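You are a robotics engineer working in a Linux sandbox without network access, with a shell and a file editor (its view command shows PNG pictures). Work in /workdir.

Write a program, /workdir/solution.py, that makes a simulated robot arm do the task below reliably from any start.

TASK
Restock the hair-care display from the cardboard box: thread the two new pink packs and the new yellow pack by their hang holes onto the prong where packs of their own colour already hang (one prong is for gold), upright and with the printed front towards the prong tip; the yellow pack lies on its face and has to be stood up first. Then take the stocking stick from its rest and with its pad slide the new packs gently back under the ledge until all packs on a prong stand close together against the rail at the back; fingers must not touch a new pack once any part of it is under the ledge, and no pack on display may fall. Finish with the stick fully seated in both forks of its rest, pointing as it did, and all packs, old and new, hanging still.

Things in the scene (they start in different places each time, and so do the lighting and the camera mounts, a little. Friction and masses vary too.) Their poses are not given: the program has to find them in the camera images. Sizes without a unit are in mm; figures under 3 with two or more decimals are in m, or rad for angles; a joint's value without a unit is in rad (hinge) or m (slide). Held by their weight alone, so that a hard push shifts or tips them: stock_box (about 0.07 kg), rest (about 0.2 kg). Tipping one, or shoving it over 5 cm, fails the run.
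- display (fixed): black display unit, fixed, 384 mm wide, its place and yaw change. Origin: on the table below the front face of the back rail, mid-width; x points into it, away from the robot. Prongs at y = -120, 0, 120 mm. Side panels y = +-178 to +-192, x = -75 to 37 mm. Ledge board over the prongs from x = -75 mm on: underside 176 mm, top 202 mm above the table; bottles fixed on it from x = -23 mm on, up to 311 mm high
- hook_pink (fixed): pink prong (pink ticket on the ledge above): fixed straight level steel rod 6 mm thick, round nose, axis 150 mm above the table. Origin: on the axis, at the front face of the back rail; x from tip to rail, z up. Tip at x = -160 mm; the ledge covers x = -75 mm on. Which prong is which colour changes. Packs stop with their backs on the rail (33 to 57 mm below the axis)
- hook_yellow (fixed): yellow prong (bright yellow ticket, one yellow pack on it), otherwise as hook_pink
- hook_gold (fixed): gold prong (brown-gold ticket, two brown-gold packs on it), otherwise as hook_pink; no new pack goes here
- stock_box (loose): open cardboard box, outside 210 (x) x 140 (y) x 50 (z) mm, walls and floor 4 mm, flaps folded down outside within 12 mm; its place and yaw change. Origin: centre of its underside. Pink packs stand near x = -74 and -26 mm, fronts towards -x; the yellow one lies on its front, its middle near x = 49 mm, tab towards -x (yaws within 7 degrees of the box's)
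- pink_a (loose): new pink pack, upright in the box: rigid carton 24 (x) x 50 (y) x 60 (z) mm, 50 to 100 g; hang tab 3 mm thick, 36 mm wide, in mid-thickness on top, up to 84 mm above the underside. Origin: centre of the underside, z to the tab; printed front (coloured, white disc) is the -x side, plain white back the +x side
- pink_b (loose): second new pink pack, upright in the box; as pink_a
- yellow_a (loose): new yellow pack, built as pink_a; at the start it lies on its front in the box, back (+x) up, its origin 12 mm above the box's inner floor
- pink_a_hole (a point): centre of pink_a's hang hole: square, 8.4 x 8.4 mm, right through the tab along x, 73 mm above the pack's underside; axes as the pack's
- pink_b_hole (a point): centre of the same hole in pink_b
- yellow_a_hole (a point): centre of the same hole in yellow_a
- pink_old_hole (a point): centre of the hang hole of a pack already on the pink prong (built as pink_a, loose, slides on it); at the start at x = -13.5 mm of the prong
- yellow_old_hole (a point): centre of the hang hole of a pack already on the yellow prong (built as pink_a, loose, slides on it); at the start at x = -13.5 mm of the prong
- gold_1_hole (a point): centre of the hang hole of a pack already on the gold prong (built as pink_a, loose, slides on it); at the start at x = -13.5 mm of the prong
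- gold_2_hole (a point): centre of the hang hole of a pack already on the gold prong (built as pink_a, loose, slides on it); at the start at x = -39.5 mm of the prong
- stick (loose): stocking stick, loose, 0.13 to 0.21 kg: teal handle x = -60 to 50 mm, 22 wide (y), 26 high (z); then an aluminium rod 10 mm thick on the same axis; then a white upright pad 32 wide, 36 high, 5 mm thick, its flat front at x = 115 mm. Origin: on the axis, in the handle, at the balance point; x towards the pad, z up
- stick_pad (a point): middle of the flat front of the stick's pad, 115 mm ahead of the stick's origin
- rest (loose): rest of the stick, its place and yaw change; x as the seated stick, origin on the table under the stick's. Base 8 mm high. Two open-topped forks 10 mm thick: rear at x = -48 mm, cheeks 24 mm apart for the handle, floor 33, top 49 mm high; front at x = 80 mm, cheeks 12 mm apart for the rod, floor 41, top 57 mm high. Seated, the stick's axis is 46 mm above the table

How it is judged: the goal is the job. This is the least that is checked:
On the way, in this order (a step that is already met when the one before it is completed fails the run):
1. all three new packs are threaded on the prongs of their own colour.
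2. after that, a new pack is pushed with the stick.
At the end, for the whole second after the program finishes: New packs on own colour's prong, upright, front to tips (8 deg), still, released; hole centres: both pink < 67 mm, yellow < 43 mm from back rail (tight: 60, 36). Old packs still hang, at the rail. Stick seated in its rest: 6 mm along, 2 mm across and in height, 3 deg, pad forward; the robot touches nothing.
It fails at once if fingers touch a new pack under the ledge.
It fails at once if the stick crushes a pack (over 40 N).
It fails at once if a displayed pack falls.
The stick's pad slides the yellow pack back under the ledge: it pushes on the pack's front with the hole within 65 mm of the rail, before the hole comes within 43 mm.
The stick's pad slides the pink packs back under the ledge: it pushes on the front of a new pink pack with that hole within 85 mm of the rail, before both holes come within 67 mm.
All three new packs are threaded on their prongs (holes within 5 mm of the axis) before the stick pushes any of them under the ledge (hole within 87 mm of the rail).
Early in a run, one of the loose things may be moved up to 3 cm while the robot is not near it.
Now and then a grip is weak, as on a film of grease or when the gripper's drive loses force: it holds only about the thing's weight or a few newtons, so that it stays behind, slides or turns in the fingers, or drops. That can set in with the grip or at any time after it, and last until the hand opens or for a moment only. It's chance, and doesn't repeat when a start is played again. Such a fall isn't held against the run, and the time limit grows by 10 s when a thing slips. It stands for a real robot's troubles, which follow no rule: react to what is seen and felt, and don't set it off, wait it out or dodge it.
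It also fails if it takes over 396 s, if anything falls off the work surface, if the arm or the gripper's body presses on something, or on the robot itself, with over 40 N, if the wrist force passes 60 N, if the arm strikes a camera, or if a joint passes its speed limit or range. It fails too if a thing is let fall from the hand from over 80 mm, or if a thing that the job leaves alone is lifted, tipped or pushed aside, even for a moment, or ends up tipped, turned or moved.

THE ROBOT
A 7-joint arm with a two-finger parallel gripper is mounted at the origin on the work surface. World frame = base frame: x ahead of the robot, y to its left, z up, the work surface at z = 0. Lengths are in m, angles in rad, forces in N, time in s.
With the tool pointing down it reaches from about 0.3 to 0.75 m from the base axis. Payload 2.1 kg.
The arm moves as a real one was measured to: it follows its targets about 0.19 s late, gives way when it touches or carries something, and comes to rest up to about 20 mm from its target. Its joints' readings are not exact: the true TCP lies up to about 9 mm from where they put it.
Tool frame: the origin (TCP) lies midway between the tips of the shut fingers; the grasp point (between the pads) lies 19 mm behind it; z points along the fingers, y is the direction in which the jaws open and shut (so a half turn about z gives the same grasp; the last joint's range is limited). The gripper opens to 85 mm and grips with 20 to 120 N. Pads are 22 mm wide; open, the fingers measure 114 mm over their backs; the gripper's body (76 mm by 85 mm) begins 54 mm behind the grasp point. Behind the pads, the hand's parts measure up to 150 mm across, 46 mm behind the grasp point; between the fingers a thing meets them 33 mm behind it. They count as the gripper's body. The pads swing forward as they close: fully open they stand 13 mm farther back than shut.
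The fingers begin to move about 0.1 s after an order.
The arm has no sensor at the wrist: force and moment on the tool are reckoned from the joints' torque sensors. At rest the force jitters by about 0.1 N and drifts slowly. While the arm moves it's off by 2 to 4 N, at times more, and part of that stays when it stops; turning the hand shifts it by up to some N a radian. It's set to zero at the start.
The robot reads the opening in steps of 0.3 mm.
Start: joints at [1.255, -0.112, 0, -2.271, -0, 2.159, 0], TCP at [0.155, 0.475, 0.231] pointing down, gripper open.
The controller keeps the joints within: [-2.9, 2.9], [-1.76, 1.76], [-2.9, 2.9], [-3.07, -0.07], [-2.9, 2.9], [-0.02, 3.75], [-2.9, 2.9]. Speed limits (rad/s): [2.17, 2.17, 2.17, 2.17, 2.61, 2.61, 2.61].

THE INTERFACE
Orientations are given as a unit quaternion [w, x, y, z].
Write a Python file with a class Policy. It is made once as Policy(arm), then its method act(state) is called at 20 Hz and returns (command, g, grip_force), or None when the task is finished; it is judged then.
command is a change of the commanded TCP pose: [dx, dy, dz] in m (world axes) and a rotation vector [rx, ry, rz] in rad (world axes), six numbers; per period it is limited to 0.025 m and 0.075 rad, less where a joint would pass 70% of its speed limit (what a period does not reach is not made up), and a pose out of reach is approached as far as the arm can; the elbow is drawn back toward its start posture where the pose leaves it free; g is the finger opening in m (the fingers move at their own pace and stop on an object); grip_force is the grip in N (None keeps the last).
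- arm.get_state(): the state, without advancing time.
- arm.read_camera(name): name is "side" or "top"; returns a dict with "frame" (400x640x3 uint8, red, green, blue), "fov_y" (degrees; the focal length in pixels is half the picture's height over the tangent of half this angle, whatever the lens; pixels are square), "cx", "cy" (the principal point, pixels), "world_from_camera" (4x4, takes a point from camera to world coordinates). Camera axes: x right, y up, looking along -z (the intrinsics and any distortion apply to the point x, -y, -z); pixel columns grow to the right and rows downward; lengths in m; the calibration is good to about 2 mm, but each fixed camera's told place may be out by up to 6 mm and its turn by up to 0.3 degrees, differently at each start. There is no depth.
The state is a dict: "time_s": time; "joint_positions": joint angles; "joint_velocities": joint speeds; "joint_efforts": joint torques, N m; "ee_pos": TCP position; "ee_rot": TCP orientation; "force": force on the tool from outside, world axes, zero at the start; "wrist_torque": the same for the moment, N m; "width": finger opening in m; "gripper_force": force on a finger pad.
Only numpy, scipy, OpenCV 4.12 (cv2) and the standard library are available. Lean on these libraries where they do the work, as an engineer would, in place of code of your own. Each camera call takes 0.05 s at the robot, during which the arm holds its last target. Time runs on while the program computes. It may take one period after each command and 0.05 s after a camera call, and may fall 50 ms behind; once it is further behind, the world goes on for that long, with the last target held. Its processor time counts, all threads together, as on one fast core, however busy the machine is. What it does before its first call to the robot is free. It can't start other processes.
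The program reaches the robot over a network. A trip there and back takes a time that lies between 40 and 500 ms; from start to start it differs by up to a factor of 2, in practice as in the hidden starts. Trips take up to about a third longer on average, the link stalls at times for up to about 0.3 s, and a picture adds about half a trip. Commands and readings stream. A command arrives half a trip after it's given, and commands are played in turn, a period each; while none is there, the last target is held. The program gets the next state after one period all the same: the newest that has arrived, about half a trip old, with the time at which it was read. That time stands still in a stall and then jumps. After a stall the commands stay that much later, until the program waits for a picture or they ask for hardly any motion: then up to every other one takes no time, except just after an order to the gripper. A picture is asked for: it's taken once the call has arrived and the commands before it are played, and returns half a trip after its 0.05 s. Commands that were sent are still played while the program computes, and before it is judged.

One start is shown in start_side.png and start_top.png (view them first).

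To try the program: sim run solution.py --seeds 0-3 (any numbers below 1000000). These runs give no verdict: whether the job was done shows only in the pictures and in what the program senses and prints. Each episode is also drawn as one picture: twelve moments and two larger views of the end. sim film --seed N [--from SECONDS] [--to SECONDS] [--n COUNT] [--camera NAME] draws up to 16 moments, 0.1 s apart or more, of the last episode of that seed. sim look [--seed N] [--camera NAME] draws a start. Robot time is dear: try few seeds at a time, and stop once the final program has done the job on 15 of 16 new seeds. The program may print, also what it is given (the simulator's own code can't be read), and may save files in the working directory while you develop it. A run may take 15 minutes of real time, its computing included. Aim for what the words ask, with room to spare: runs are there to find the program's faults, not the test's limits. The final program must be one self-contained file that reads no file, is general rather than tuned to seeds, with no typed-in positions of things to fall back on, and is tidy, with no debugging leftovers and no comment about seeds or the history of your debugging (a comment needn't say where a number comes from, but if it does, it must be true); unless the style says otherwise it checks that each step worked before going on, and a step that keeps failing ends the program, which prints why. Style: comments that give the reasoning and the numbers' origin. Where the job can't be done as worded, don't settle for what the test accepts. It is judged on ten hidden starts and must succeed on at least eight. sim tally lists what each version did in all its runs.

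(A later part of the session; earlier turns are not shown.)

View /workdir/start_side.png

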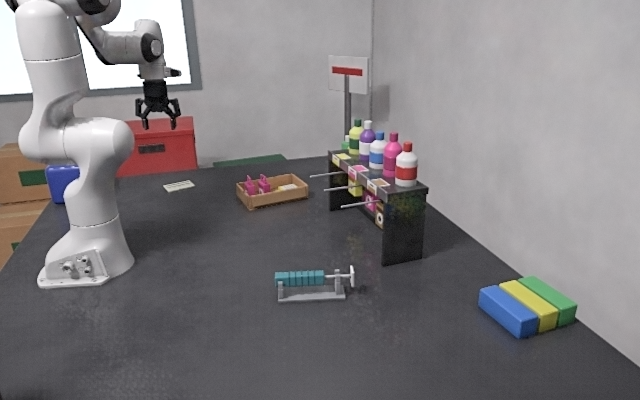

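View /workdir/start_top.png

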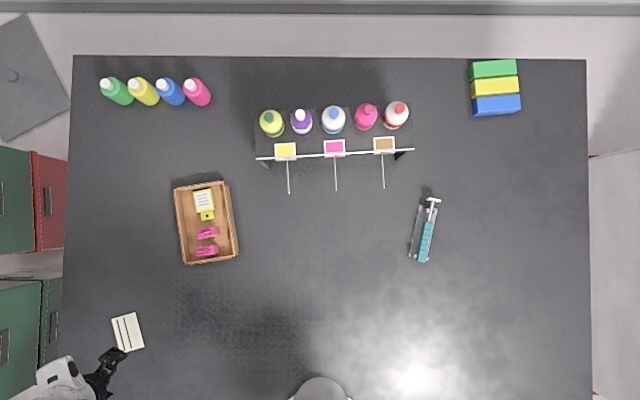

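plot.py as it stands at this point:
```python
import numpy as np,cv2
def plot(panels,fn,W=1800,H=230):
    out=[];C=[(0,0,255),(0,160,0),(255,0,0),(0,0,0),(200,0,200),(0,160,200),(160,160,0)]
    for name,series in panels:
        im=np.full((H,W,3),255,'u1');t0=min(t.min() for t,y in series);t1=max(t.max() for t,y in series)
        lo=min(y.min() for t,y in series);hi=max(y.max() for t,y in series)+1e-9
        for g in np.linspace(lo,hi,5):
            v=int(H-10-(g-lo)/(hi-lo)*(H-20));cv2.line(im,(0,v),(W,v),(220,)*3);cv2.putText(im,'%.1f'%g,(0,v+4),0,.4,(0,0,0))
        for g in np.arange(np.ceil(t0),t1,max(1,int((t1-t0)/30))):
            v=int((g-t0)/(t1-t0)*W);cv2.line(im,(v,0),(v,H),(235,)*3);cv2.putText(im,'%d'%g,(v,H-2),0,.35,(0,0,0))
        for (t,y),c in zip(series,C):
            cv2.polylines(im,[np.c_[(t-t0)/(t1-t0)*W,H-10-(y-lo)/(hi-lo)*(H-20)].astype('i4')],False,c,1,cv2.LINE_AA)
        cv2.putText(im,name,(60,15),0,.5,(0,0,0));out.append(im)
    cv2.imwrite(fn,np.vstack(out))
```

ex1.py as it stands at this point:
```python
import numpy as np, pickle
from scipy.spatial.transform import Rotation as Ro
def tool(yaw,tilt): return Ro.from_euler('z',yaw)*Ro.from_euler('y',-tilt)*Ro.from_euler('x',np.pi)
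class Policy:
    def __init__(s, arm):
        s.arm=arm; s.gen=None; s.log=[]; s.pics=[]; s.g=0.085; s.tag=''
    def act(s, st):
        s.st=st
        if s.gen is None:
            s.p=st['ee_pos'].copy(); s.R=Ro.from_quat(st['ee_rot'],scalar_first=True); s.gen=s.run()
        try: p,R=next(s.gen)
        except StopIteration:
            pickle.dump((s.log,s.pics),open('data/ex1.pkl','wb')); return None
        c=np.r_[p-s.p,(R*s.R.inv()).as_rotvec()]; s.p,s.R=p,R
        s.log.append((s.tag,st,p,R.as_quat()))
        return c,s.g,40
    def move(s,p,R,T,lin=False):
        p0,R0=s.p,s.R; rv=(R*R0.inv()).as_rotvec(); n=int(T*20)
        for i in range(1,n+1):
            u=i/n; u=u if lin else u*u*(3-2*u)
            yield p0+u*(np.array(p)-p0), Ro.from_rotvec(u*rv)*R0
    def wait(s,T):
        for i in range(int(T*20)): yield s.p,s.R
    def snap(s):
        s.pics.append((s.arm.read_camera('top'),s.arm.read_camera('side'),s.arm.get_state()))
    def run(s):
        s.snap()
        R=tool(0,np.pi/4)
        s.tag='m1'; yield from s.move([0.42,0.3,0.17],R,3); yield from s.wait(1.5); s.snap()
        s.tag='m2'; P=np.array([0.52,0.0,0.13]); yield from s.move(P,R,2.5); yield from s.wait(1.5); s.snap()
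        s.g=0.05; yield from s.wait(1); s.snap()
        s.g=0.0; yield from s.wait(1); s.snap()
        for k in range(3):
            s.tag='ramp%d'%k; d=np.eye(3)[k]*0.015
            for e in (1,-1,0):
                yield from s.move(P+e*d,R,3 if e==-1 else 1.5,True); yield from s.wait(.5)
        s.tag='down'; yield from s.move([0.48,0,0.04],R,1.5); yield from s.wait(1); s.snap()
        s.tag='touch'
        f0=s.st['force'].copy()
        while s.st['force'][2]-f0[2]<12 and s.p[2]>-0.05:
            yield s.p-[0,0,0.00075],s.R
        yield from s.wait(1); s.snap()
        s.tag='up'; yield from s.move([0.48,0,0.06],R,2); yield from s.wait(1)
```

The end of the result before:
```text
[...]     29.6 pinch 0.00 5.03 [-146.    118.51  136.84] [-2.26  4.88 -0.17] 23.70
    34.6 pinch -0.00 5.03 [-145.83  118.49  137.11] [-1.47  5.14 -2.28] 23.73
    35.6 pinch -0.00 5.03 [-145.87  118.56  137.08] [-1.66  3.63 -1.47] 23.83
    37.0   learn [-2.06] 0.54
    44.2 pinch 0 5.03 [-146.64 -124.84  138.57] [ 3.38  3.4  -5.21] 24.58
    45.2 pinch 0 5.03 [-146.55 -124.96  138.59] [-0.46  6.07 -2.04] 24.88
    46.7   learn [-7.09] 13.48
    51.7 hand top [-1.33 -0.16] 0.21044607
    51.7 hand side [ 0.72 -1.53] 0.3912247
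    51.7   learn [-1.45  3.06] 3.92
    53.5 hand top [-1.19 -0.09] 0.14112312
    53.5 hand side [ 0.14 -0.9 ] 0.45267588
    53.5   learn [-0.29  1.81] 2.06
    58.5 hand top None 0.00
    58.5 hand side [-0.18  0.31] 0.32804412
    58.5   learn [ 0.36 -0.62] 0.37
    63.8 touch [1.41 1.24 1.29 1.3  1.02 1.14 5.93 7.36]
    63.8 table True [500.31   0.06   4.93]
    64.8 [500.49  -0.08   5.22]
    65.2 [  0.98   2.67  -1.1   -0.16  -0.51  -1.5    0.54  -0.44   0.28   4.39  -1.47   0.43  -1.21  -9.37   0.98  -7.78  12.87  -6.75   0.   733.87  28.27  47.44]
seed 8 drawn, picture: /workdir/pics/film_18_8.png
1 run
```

```bash
cd /workdir; sed -i 's#\[a-e\]_#[a-g]_#' dv.py; echo 'def DBG(*a): pass' >> dv.py; cat > /tmp/t.py <<'E'
exec(open('dv.py').read())
from plot import plot
ims=[]
for s in (6,8):
    log,pics=pickle.load(open('data/run_%d.pkl'%s,'rb'))
    for i in (2,3,4,5,6,7,10,11,13,15):
        n,c,st,val=pics[i];cal=Calibration();cal.values=val;v=View(n,c);v.pose=cal.camera(v);T=cal.hand(st['joint_positions'])
        sh,sc=find_hand(v,T,st['width'])
        ims.append(overlay(c,v,placed(T,hand_shape(st['width'])),v.project(apply(T,[0,0,-.07])),size=(76,76),shift=sh if sh is not None else (0,0),sil=True))
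sheet(ims,5)
t=np.array([l[0]['time_s'] for l in log]);E=[]
for i,(st,sn,val,_) in enumerate(log):
    cal.values=val;E.append(difference(cal.hand(st['joint_positions']),tool(log[max(0,i-9)][1])))
E=np.clip(np.array(E)*1e3,-6,6);F=np.array([l[0]['force'] for l in log]);S=np.array([l[1] for l in log])
plot([('err',[(t,E[:,k]) for k in range(3)]),('rot',[(t,E[:,k]) for k in range(3,6)]),('F',[(t,F[:,k]) for k in range(3)]),('ref',[(t,S[:,k]) for k in range(3)])],'/tmp/b.png')
E
python3 /tmp/t.py
```

View /tmp/a.png

View /tmp/b.png

```text
Traceback (most recent call last):
  File "/tmp/t.py", line 2, in <module>
    from plot import plot
ModuleNotFoundError: No module named 'plot'
```

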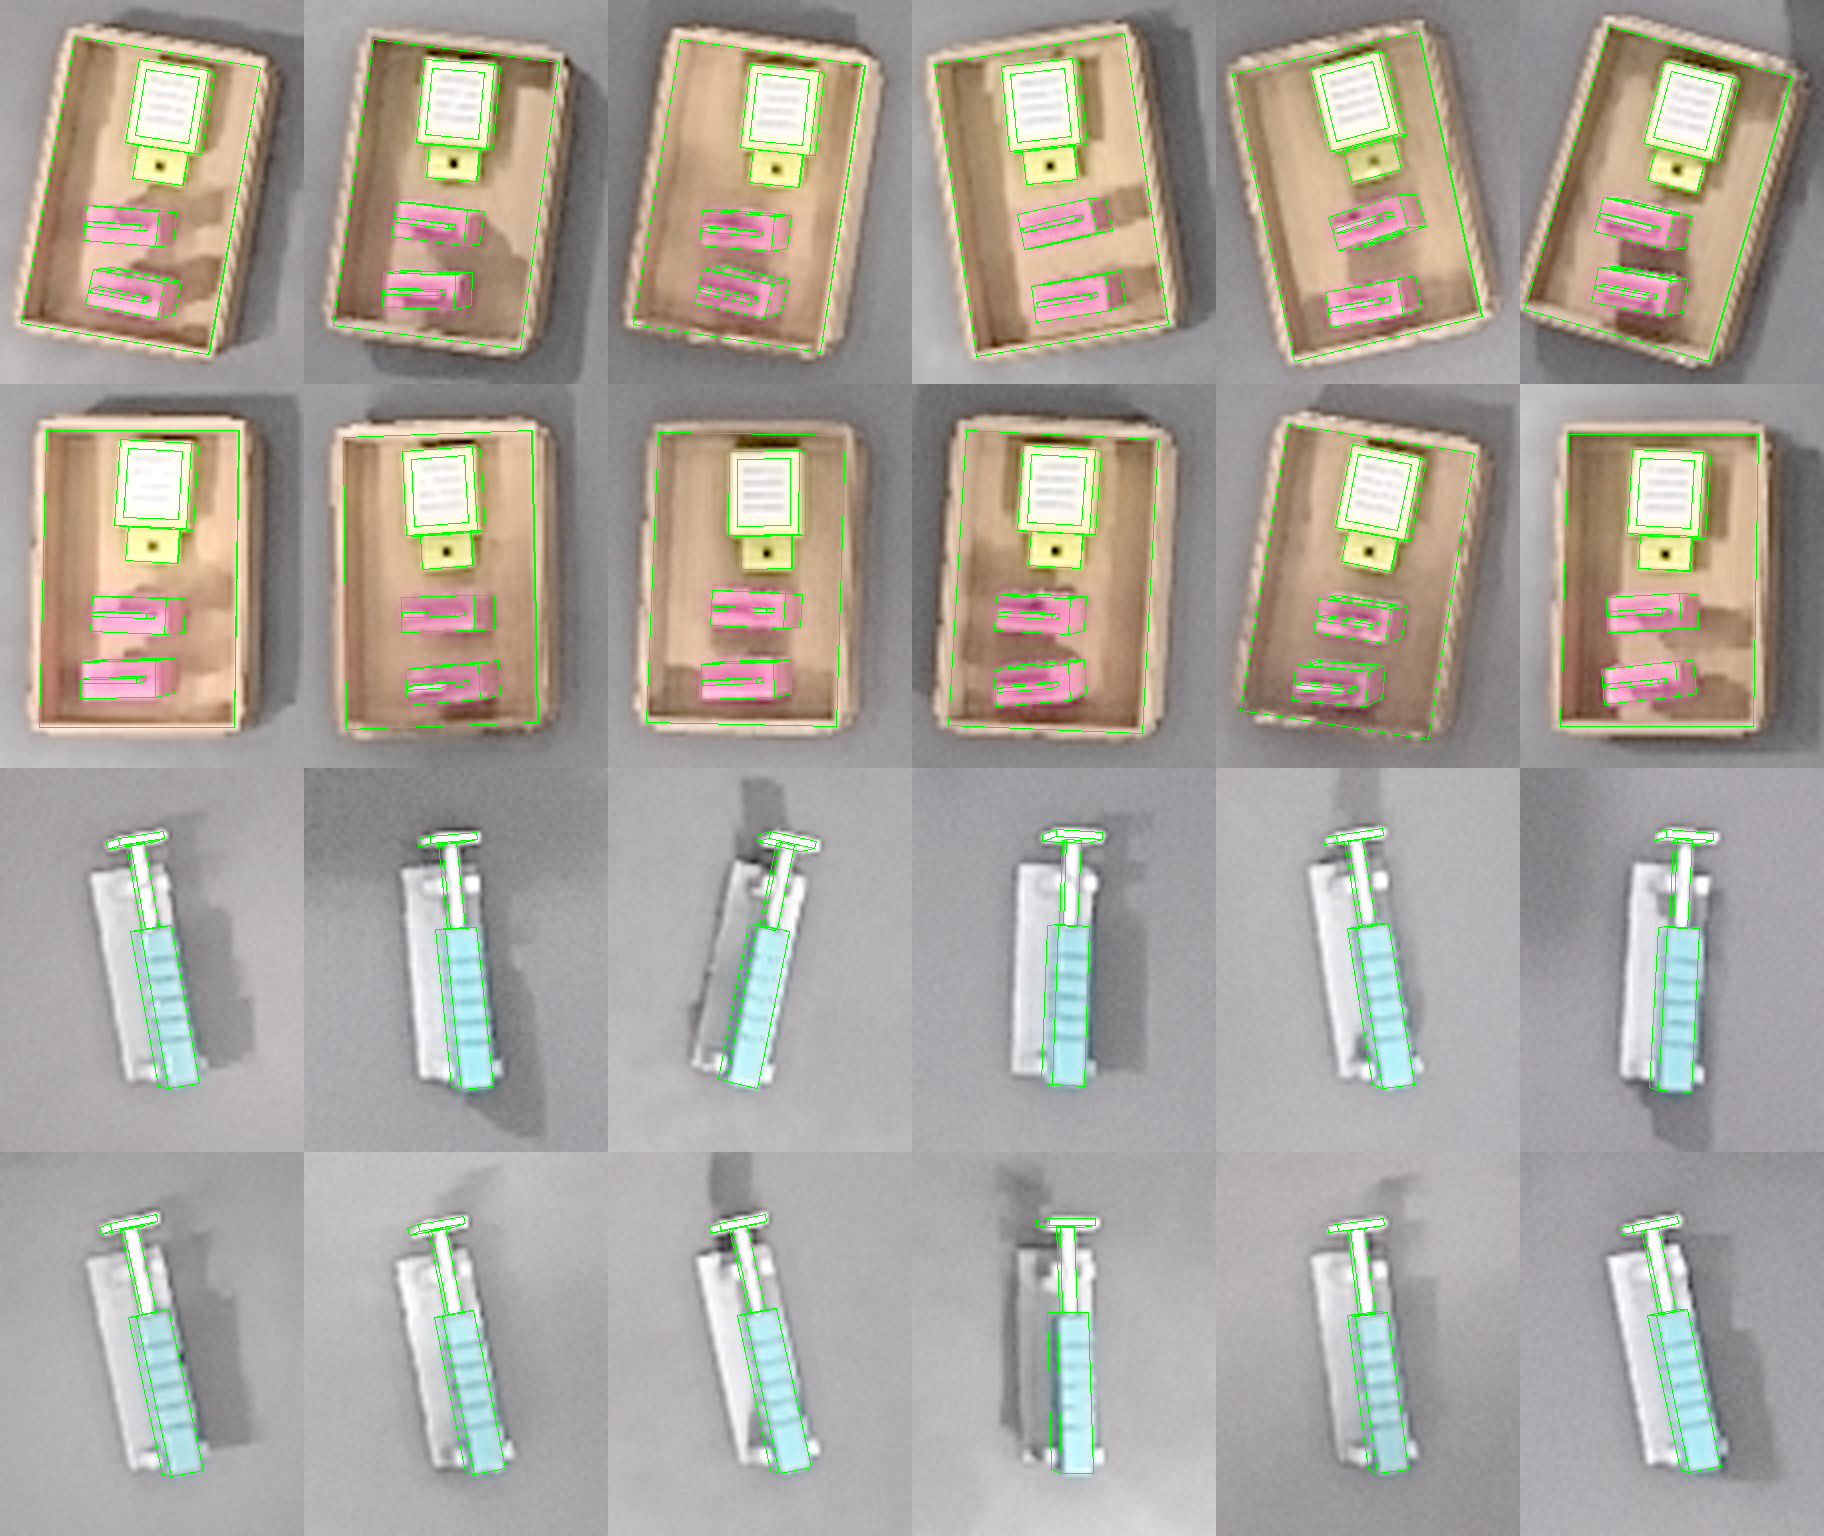

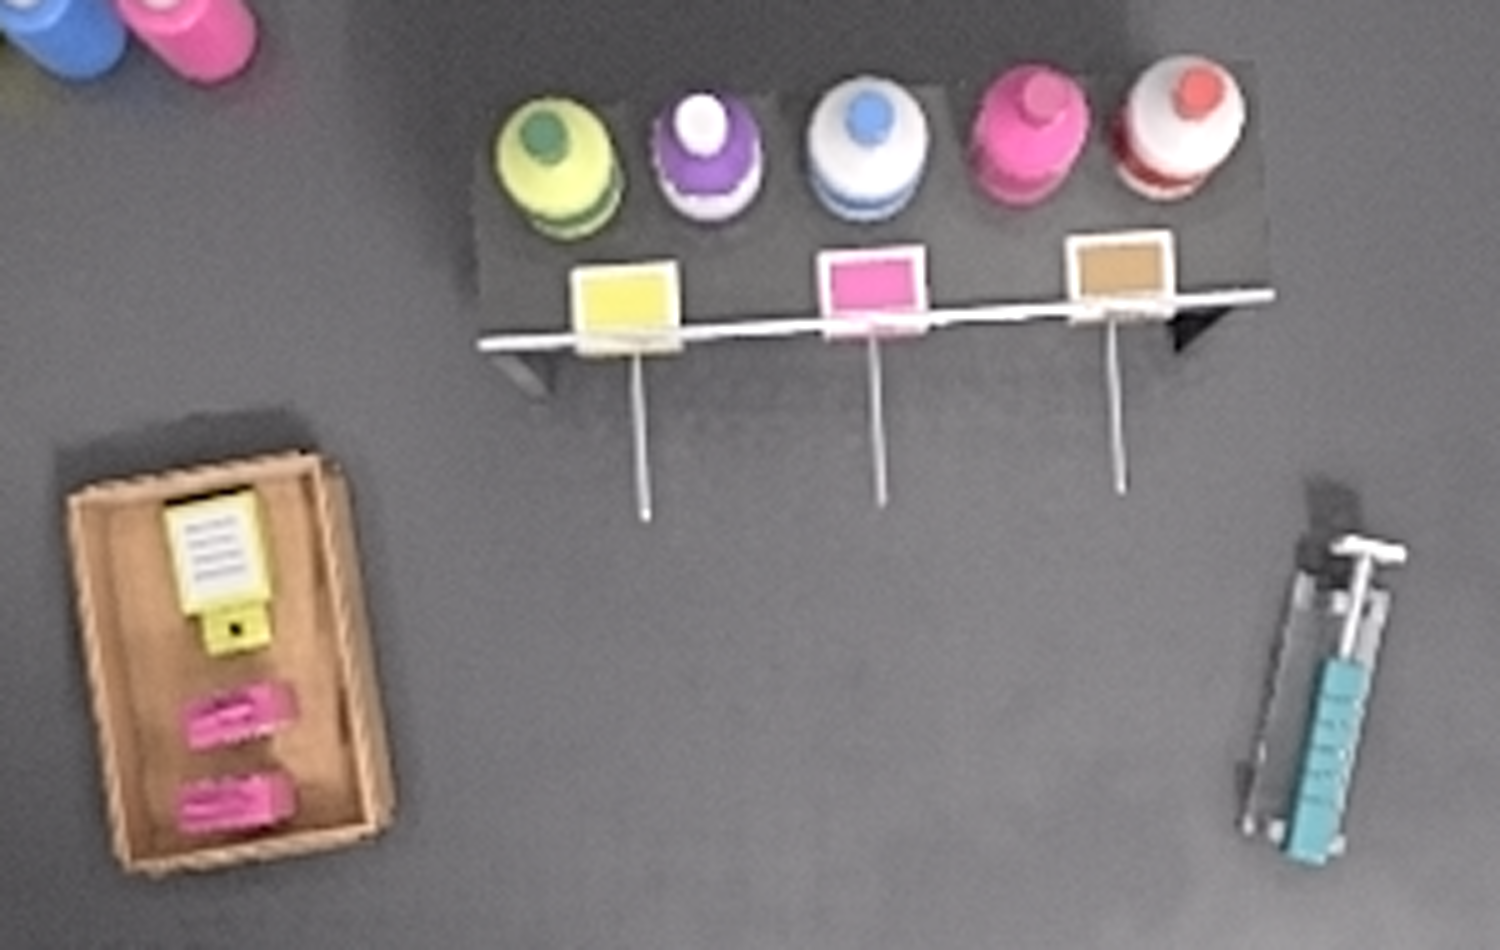

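```bash
cd /workdir; sed -i '1a import sys;sys.path.insert(0,"/workdir")' dv.py; python3 /tmp/t.py
```

View /tmp/a.png

View /tmp/b.png

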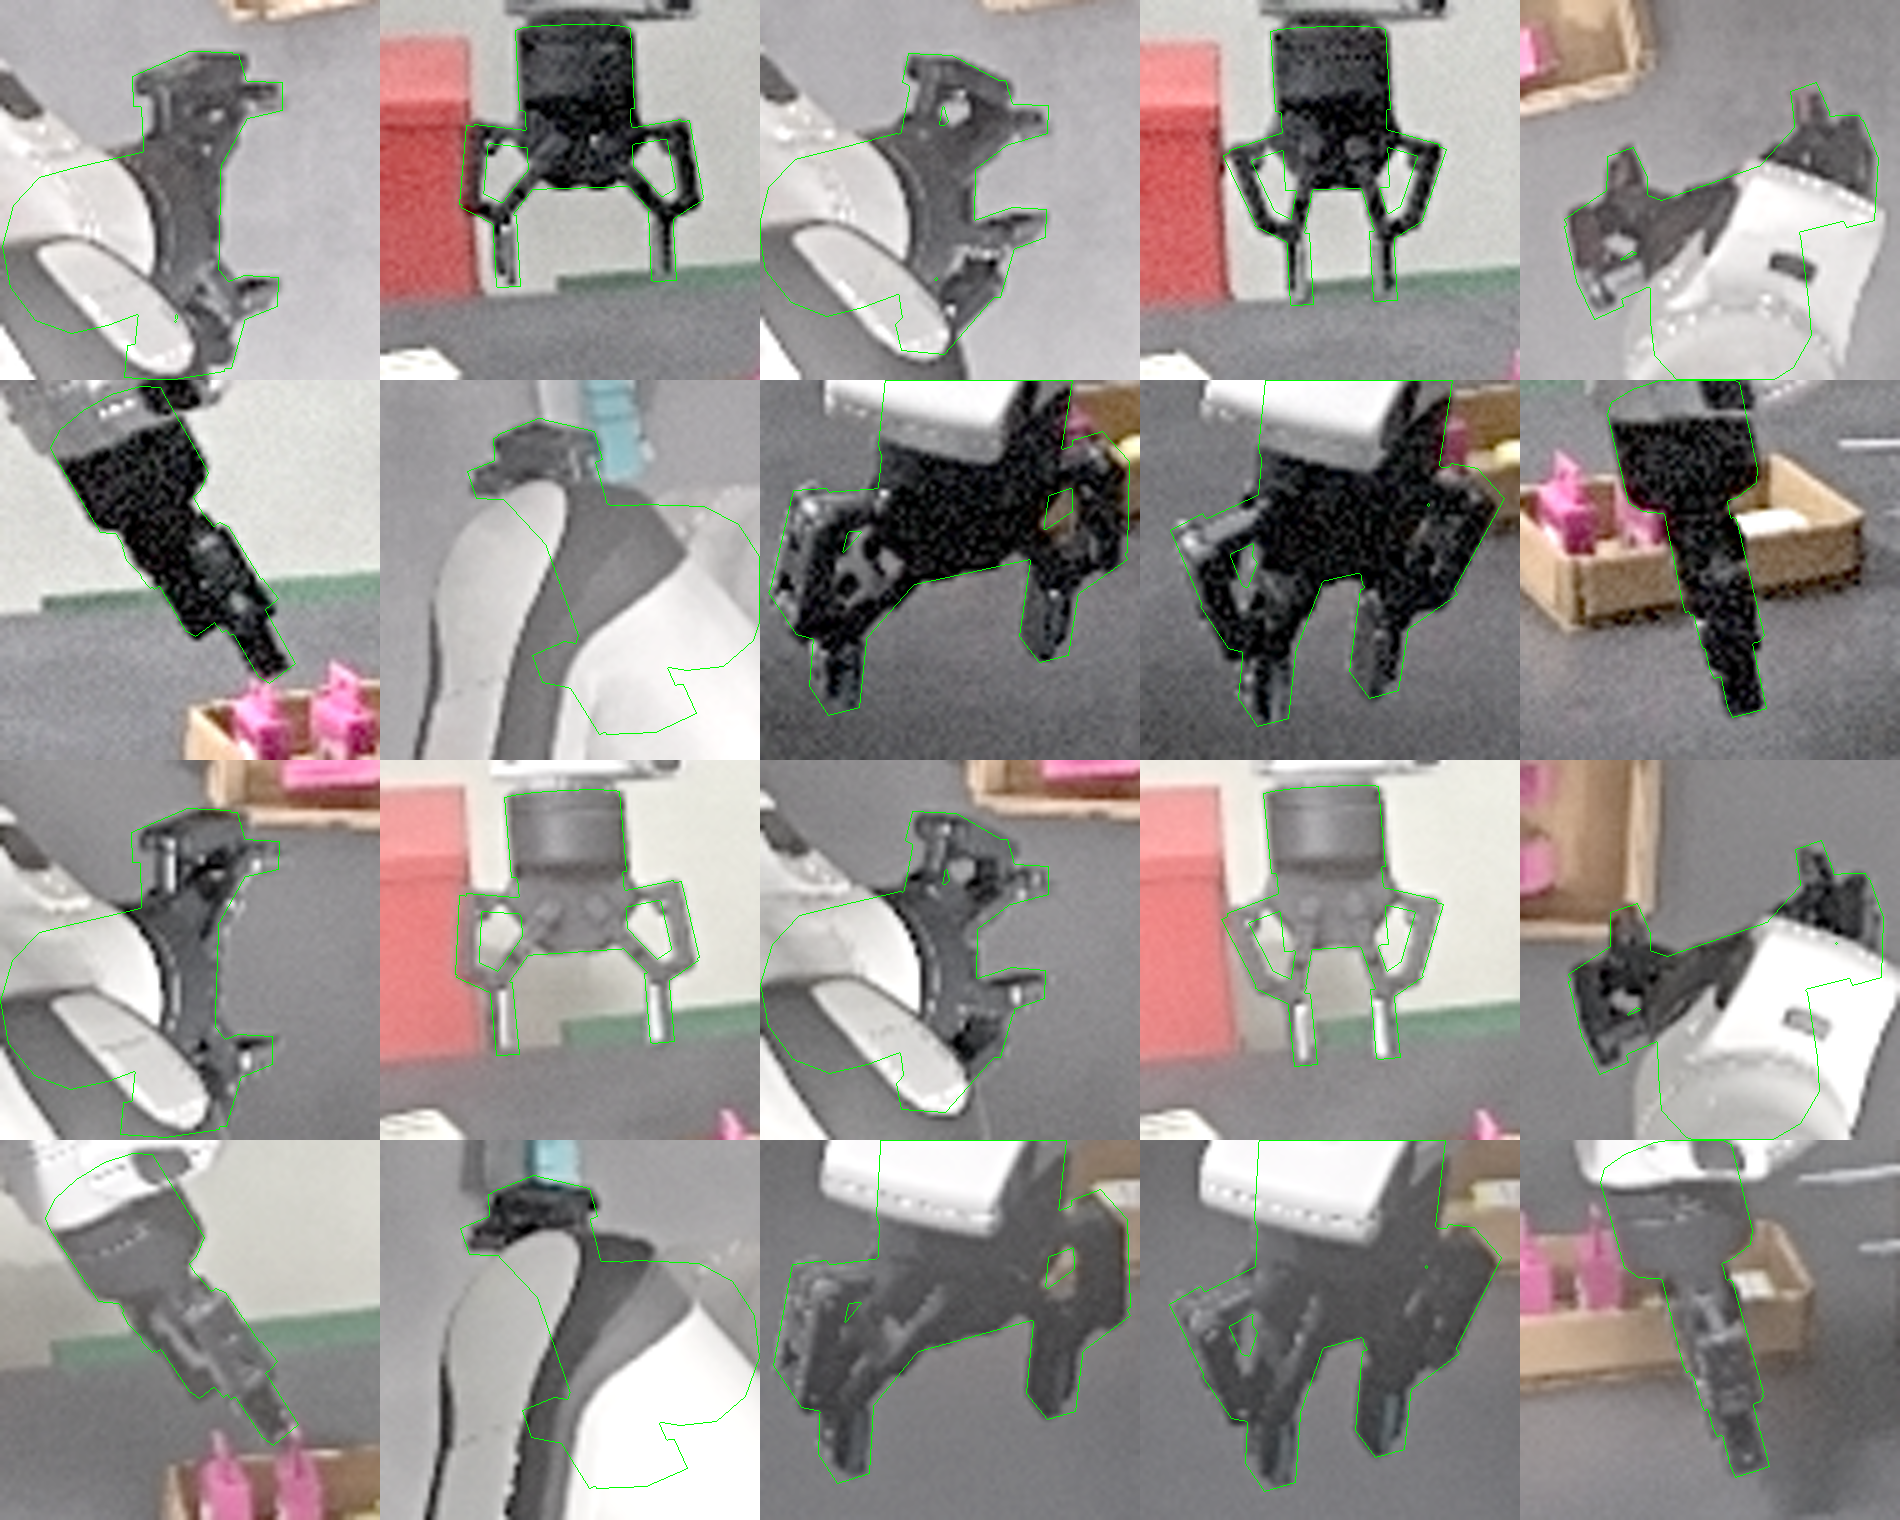

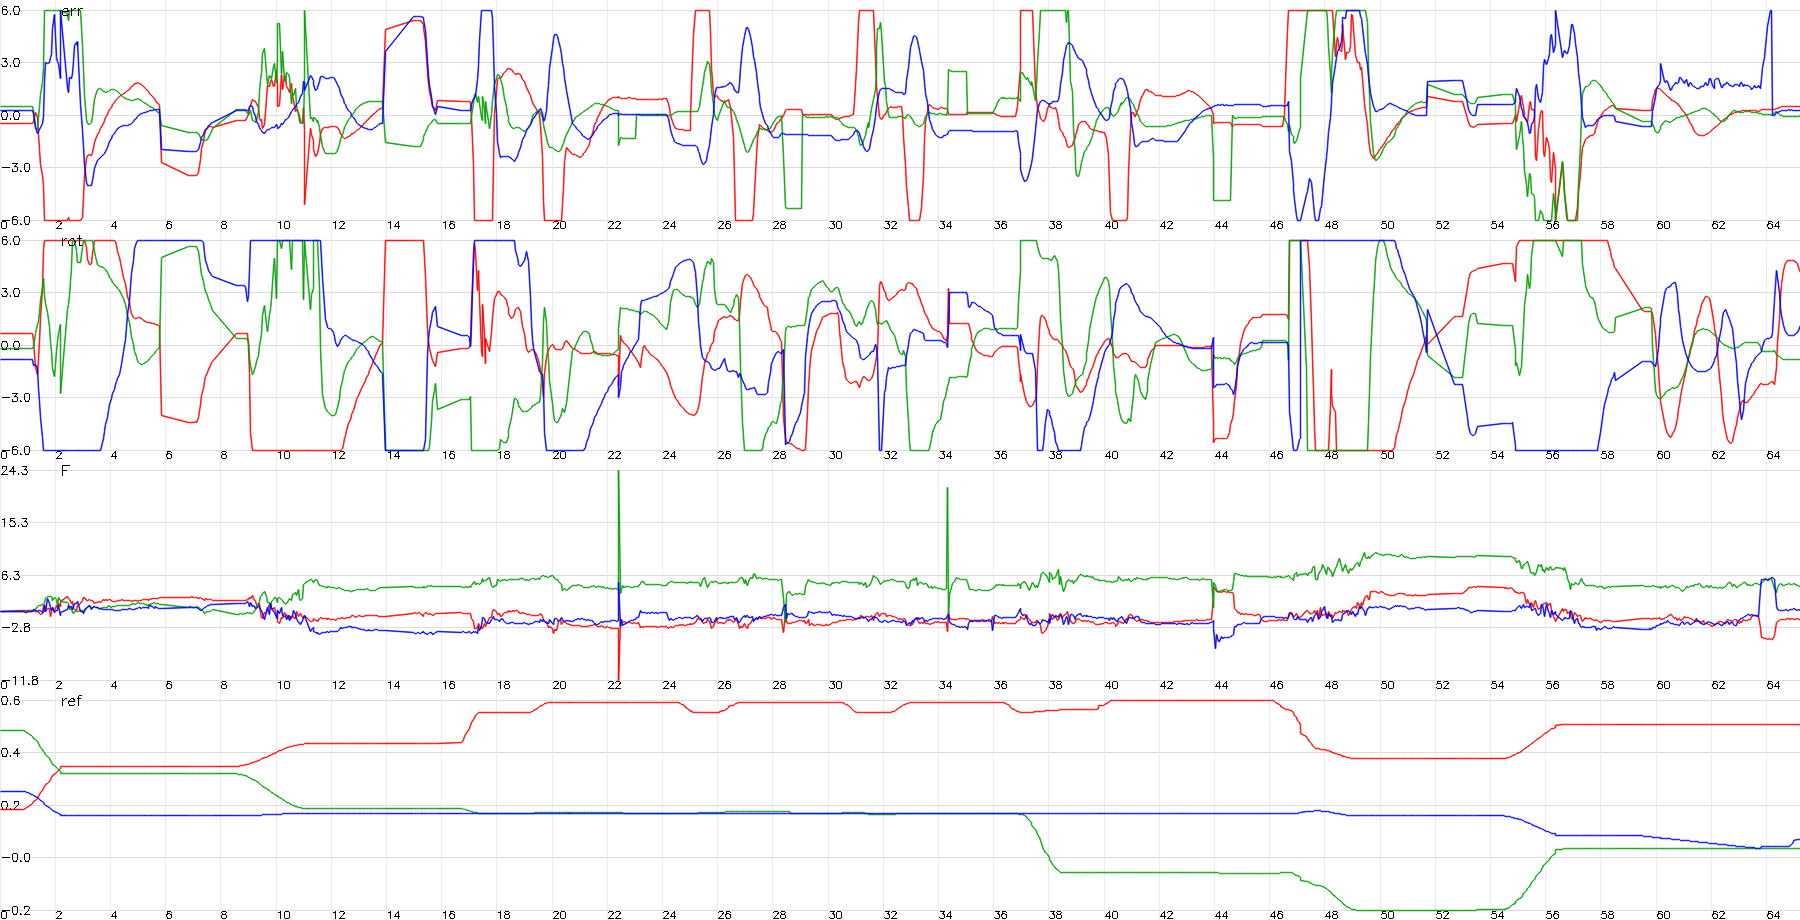

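```bash
cd /workdir; cat > /tmp/t.py <<'E'
exec(open('dv.py').read())
runs=[]
def base(top,side):
    px,_=find_tickets(top);S=find_stick(top,.046)
    f=fit_shape([side],'teal',STICK,S,np.array([[MM,0,0,0,0,0],[0,0,MM,0,0,0]]),hiding=placed(S,REAR_CHEEKS));f=fit_shape([side],'teal',STICK,f.pose,np.array([[MM,0,0,0,0,0],[0,0,MM,0,0,0]]),hiding=placed(f.pose,REAR_CHEEKS))
    return dict(top=top,side=side,px=px,a=top.project(S[:3,3]),b=side.project(f.pose[:3,3]),hand=[],pinch=[],table=[])
def hand(R,n,c,st):
    v=View(n,c);T=kinematics(st['joint_positions'])[0];sh,sc=find_hand(v,T,st['width'],8)
    if sh is not None and sc>.28: R['hand'].append((n,st['joint_positions'],v.project(apply(T,[0,0,-.07]))+sh,st['joint_efforts']))
for f in ['data/ex1.pkl']+sorted(glob.glob('data/ex3*')):
    log,pics=pickle.load(open(f,'rb'));R=base(View('top',pics[0][0]),View('side',pics[0][1]))
    for i,p in enumerate(pics):
        if i in(3,4) and 'ex1' in f or 'ex3' in f and i%3!=1 and i: continue
        hand(R,'side',p[1],p[2])
        if 'ex1' in f and 0<i<6: hand(R,'top',p[0],p[2])
    if 'ex1' in f: R['table'].append((pics[6][2]['joint_positions'],0,pics[6][2]['joint_efforts']))
    runs.append(R)
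for s,tp,tt in ((6,(24.1,45.9),64.6),(8,(23.6,45.2),63.8)):
    log,pics=pickle.load(open('data/run_%d.pkl'%s,'rb'));R=base(View('top',pics[0][1]),View('side',pics[1][1]))
    for i in (1,2,3,6,7,11,15): hand(R,*pics[i][:3])
    t=np.array([l[0]['time_s'] for l in log]);at=lambda x:log[np.argmin(abs(t-x))][0]
    R['pinch']=[(at(x)['joint_positions'],y,at(x)['joint_efforts']) for x,y in zip(tp,(.12,-.12))];R['table']=[(at(tt)['joint_positions'],.04,at(tt)['joint_efforts'])];runs.append(R)
def solve(w,show=False):
    def res(x,pr=False):
        k=x[:20]*w;out=[x[:20]]
        def H(q,e):
            T=kinematics(q+k[:7]+k[13:20]*e)[0];T[:3,3]+=T[:3,:3]@k[7:10]+k[10:13];return T
        for j,R in enumerate(runs):
            z=x[20+15*j:35+15*j];sc=np.array([3.5e-3]*3+[.003]*3)
            C={'top':displaced(R['top'].told,z[:6]*sc),'side':displaced(R['side'].told,z[6:12]*sc)};D=transform([.73+z[12]*.01,z[13]*.01,0],'z',z[14]*.02)
            o=[z[:12],(R['top'].project(apply(D,[(TICKET_X,i*.12,TICKET_Z) for i in(-1,0,1)]),C['top'])-R['px']).ravel()/.3,
              (R['side'].project(R['top'].at_height(R['a'],.046,C['top']),C['side'])-R['b'])/.4]
            o.append(np.ravel([(R[n].project(apply(H(q,e),[0,0,-.07]),C[n])-p)/.4 for n,q,p,e in R['hand']]))
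            o.append([(apply(np.linalg.inv(D),H(q,e)[:3,3])[1]-y)/.0005 for q,y,e in R['pinch']])
            o.append([min(apply(H(q,e),[s*.011,0,-tip_setback(wd)])[2] for s in(-1,1))/.0005 for q,wd,e in R['table']])
            if pr: print(*[np.round(a,1) for a in o],sep='\n   ')
            out+=o
        return np.concatenate(out)
    r=least_squares(res,np.zeros(20+15*len(runs)),max_nfev=6);print('chi2 %.1f'%(2*r.cost),r.x[:20]*w*1e3)
    if show: res(r.x,True)
J=[.01]*7
solve(np.r_[J,[0]*13],True);solve(np.r_[J,[.004]*3,[0]*10]);solve(np.r_[J,[0]*3,[.004]*3,[0]*7]);solve(np.r_[J,[0]*6,[3e-4]*7]);solve(np.r_[J,[.004]*6,[3e-4]*7],True)
E
export OMP_NUM_THREADS=1 OPENBLAS_NUM_THREADS=1; time python3 /tmp/t.py
```

```text
chi2 157.1 [ -4.72  -3.05   3.35  -4.91  15.44 -17.15  -0.02   0.     0.     0.     0.     0.     0.     0.    -0.     0.     0.    -0.     0.     0.  ]
[-0.8  0.  -0.1 -0.5  0.1  0.9  0.9  0.7  0.  -0.3 -0.7  0.3]
   [ 0.3 -0.  -0.1  0.  -0.2 -0. ]
   [-1.1 -1.5]
   [-1.8 -0.8  0.3  1.2  1.3 -0.1  0.1  1.9 -1.   1.5  1.6 -0.5 -1.6 -0.1  1.1 -0.1]
   []
   [-0.6]
[-0.3 -0.3  0.3 -0.4  0.3 -0.1  0.1 -2.2 -0.4  1.7  1.   0.3]
   [ 0.3  0.2 -0.3 -0.4 -0.1  0.2]
   [ 0.1 -0.2]
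   [-0.5 -2.1 -0.8 -0.4  0.5 -0.   0.6  1.9  0.   0.6]
   []
   []
[ 0.  -0.8  0.1 -0.9 -0.   0.1  0.5 -2.2 -1.4  0.6  1.5  0.2]
   [-0.2  0.   0.1 -0.1  0.   0. ]
   [-0.  -0.3]
   [-0.7 -2.7 -0.9  0.5  0.6  1.1  0.8  0.6  0.2  0.9]
   []
   []
[ 0.8  0.7 -0.  -0.4 -0.2 -2.  -0.1 -1.3 -0.9  0.5  0.8 -0.1]
   [-0.1  0.   0.1 -0.1 -0.   0. ]
   [ 1.  -1.7]
   [-0.6 -1.8  1.2  0.  -0.5 -1.5 -2.1 -1.6  1.3  1.2 -1.6  1.   0.6  2.9]
   [ 0.7 -0.7]
   [1.1]
[ 0.1  0.8 -0.9 -0.5 -0.  -0.2  0.   0.7  0.1  0.6 -0.4  0.1]
   [ 0.3  0.6 -0.5 -0.3 -0.9 -0.3]
   [ 0.8 -1.5]
   [-0.  -0.1  2.8  0.1 -0.7 -1.6 -2.2 -1.3  1.4  1.7 -1.   0.8 -0.4  0.5]
   [ 1.1 -0.2]
   [1.1]
chi2 116.4 [  8.27   8.03  -9.24  -3.52  20.28 -18.66   0.04   1.24   0.11  -5.08  -0.    -0.    -0.     0.     0.    -0.     0.     0.     0.    -0.  ]
chi2 133.4 [  8.45   9.17 -10.38  -3.92  22.7  -12.89   0.03   0.    -0.    -0.     0.19   2.47   5.18   0.    -0.     0.    -0.     0.    -0.     0.  ]
chi2 154.7 [ -6.46  -4.95   5.14  -5.3   14.59 -15.96  -0.02   0.    -0.    -0.     0.     0.     0.    -0.24  -0.07  -0.12   0.03   0.    -0.2   -0.  ]
chi2 111.9 [  6.25   4.42  -7.54  -2.43  22.2  -18.21   0.03   1.09   0.26  -5.09   0.62   2.05   0.37   0.07  -0.15  -0.15  -0.06   0.01  -0.04   0.  ]
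[-1.1  0.1  0.1 -0.3  0.6  0.9  0.   1.1  0.2 -0.3 -0.1 -0.1]
   [ 0.2 -0.  -0.1  0.  -0.1 -0. ]
   [-1.  -0.8]
   [-0.1 -0.4 -0.4  1.2  0.8 -0.   0.3 -0.  -0.9  0.9  0.9 -0.1 -0.7  0.4  0.2  0.3]
   []
   [0.3]
[-0.4 -0.1  0.3 -0.1  0.4 -0.1 -0.  -1.6 -0.3  1.8  1.3  0.1]
   [ 0.4  0.2 -0.3 -0.4 -0.1  0.2]
   [ 0.1 -0.1]
   [-0.2 -2.  -0.5 -0.5  0.2  0.7  0.4  1.   0.1  0.5]
   []
   []
[-0.  -0.5  0.1 -0.6  0.   0.   0.4 -1.7 -1.3  0.6  1.7  0.1]
   [-0.1  0.   0.1 -0.1  0.   0. ]
   [-0.  -0.2]
   [-0.4 -2.5 -0.6  0.5  0.2  1.8  0.6 -0.2  0.3  0.8]
   []
   []
[ 0.8  0.8  0.5 -0.  -0.2 -2.   0.  -0.9 -1.1  0.7  1.1  0.1]
   [-0.4  0.   0.1 -0.1  0.3  0.1]
   [ 0.7 -1.7]
   [ 0.  -1.5  0.1 -0.5 -0.5 -1.4 -1.2 -0.7  0.4  0.3 -0.5  1.2 -0.2  3.1]
   [ 0.  -0.1]
   [1.3]
[ 0.   1.  -0.4 -0.1  0.1 -0.2  0.2  1.2 -0.1  0.9  0.   0.3]
   [ 0.   0.6 -0.5 -0.3 -0.7 -0.3]
   [ 0.4 -1.5]
   [ 0.7  0.2  1.6 -0.4 -0.7 -1.6 -1.1 -0.3  0.4  0.9  0.3  0.9 -1.3  0.8]
   [0.3 0.5]
   [1.2]

real	0m12.074s
user	0m11.892s
sys	0m0.106s
```

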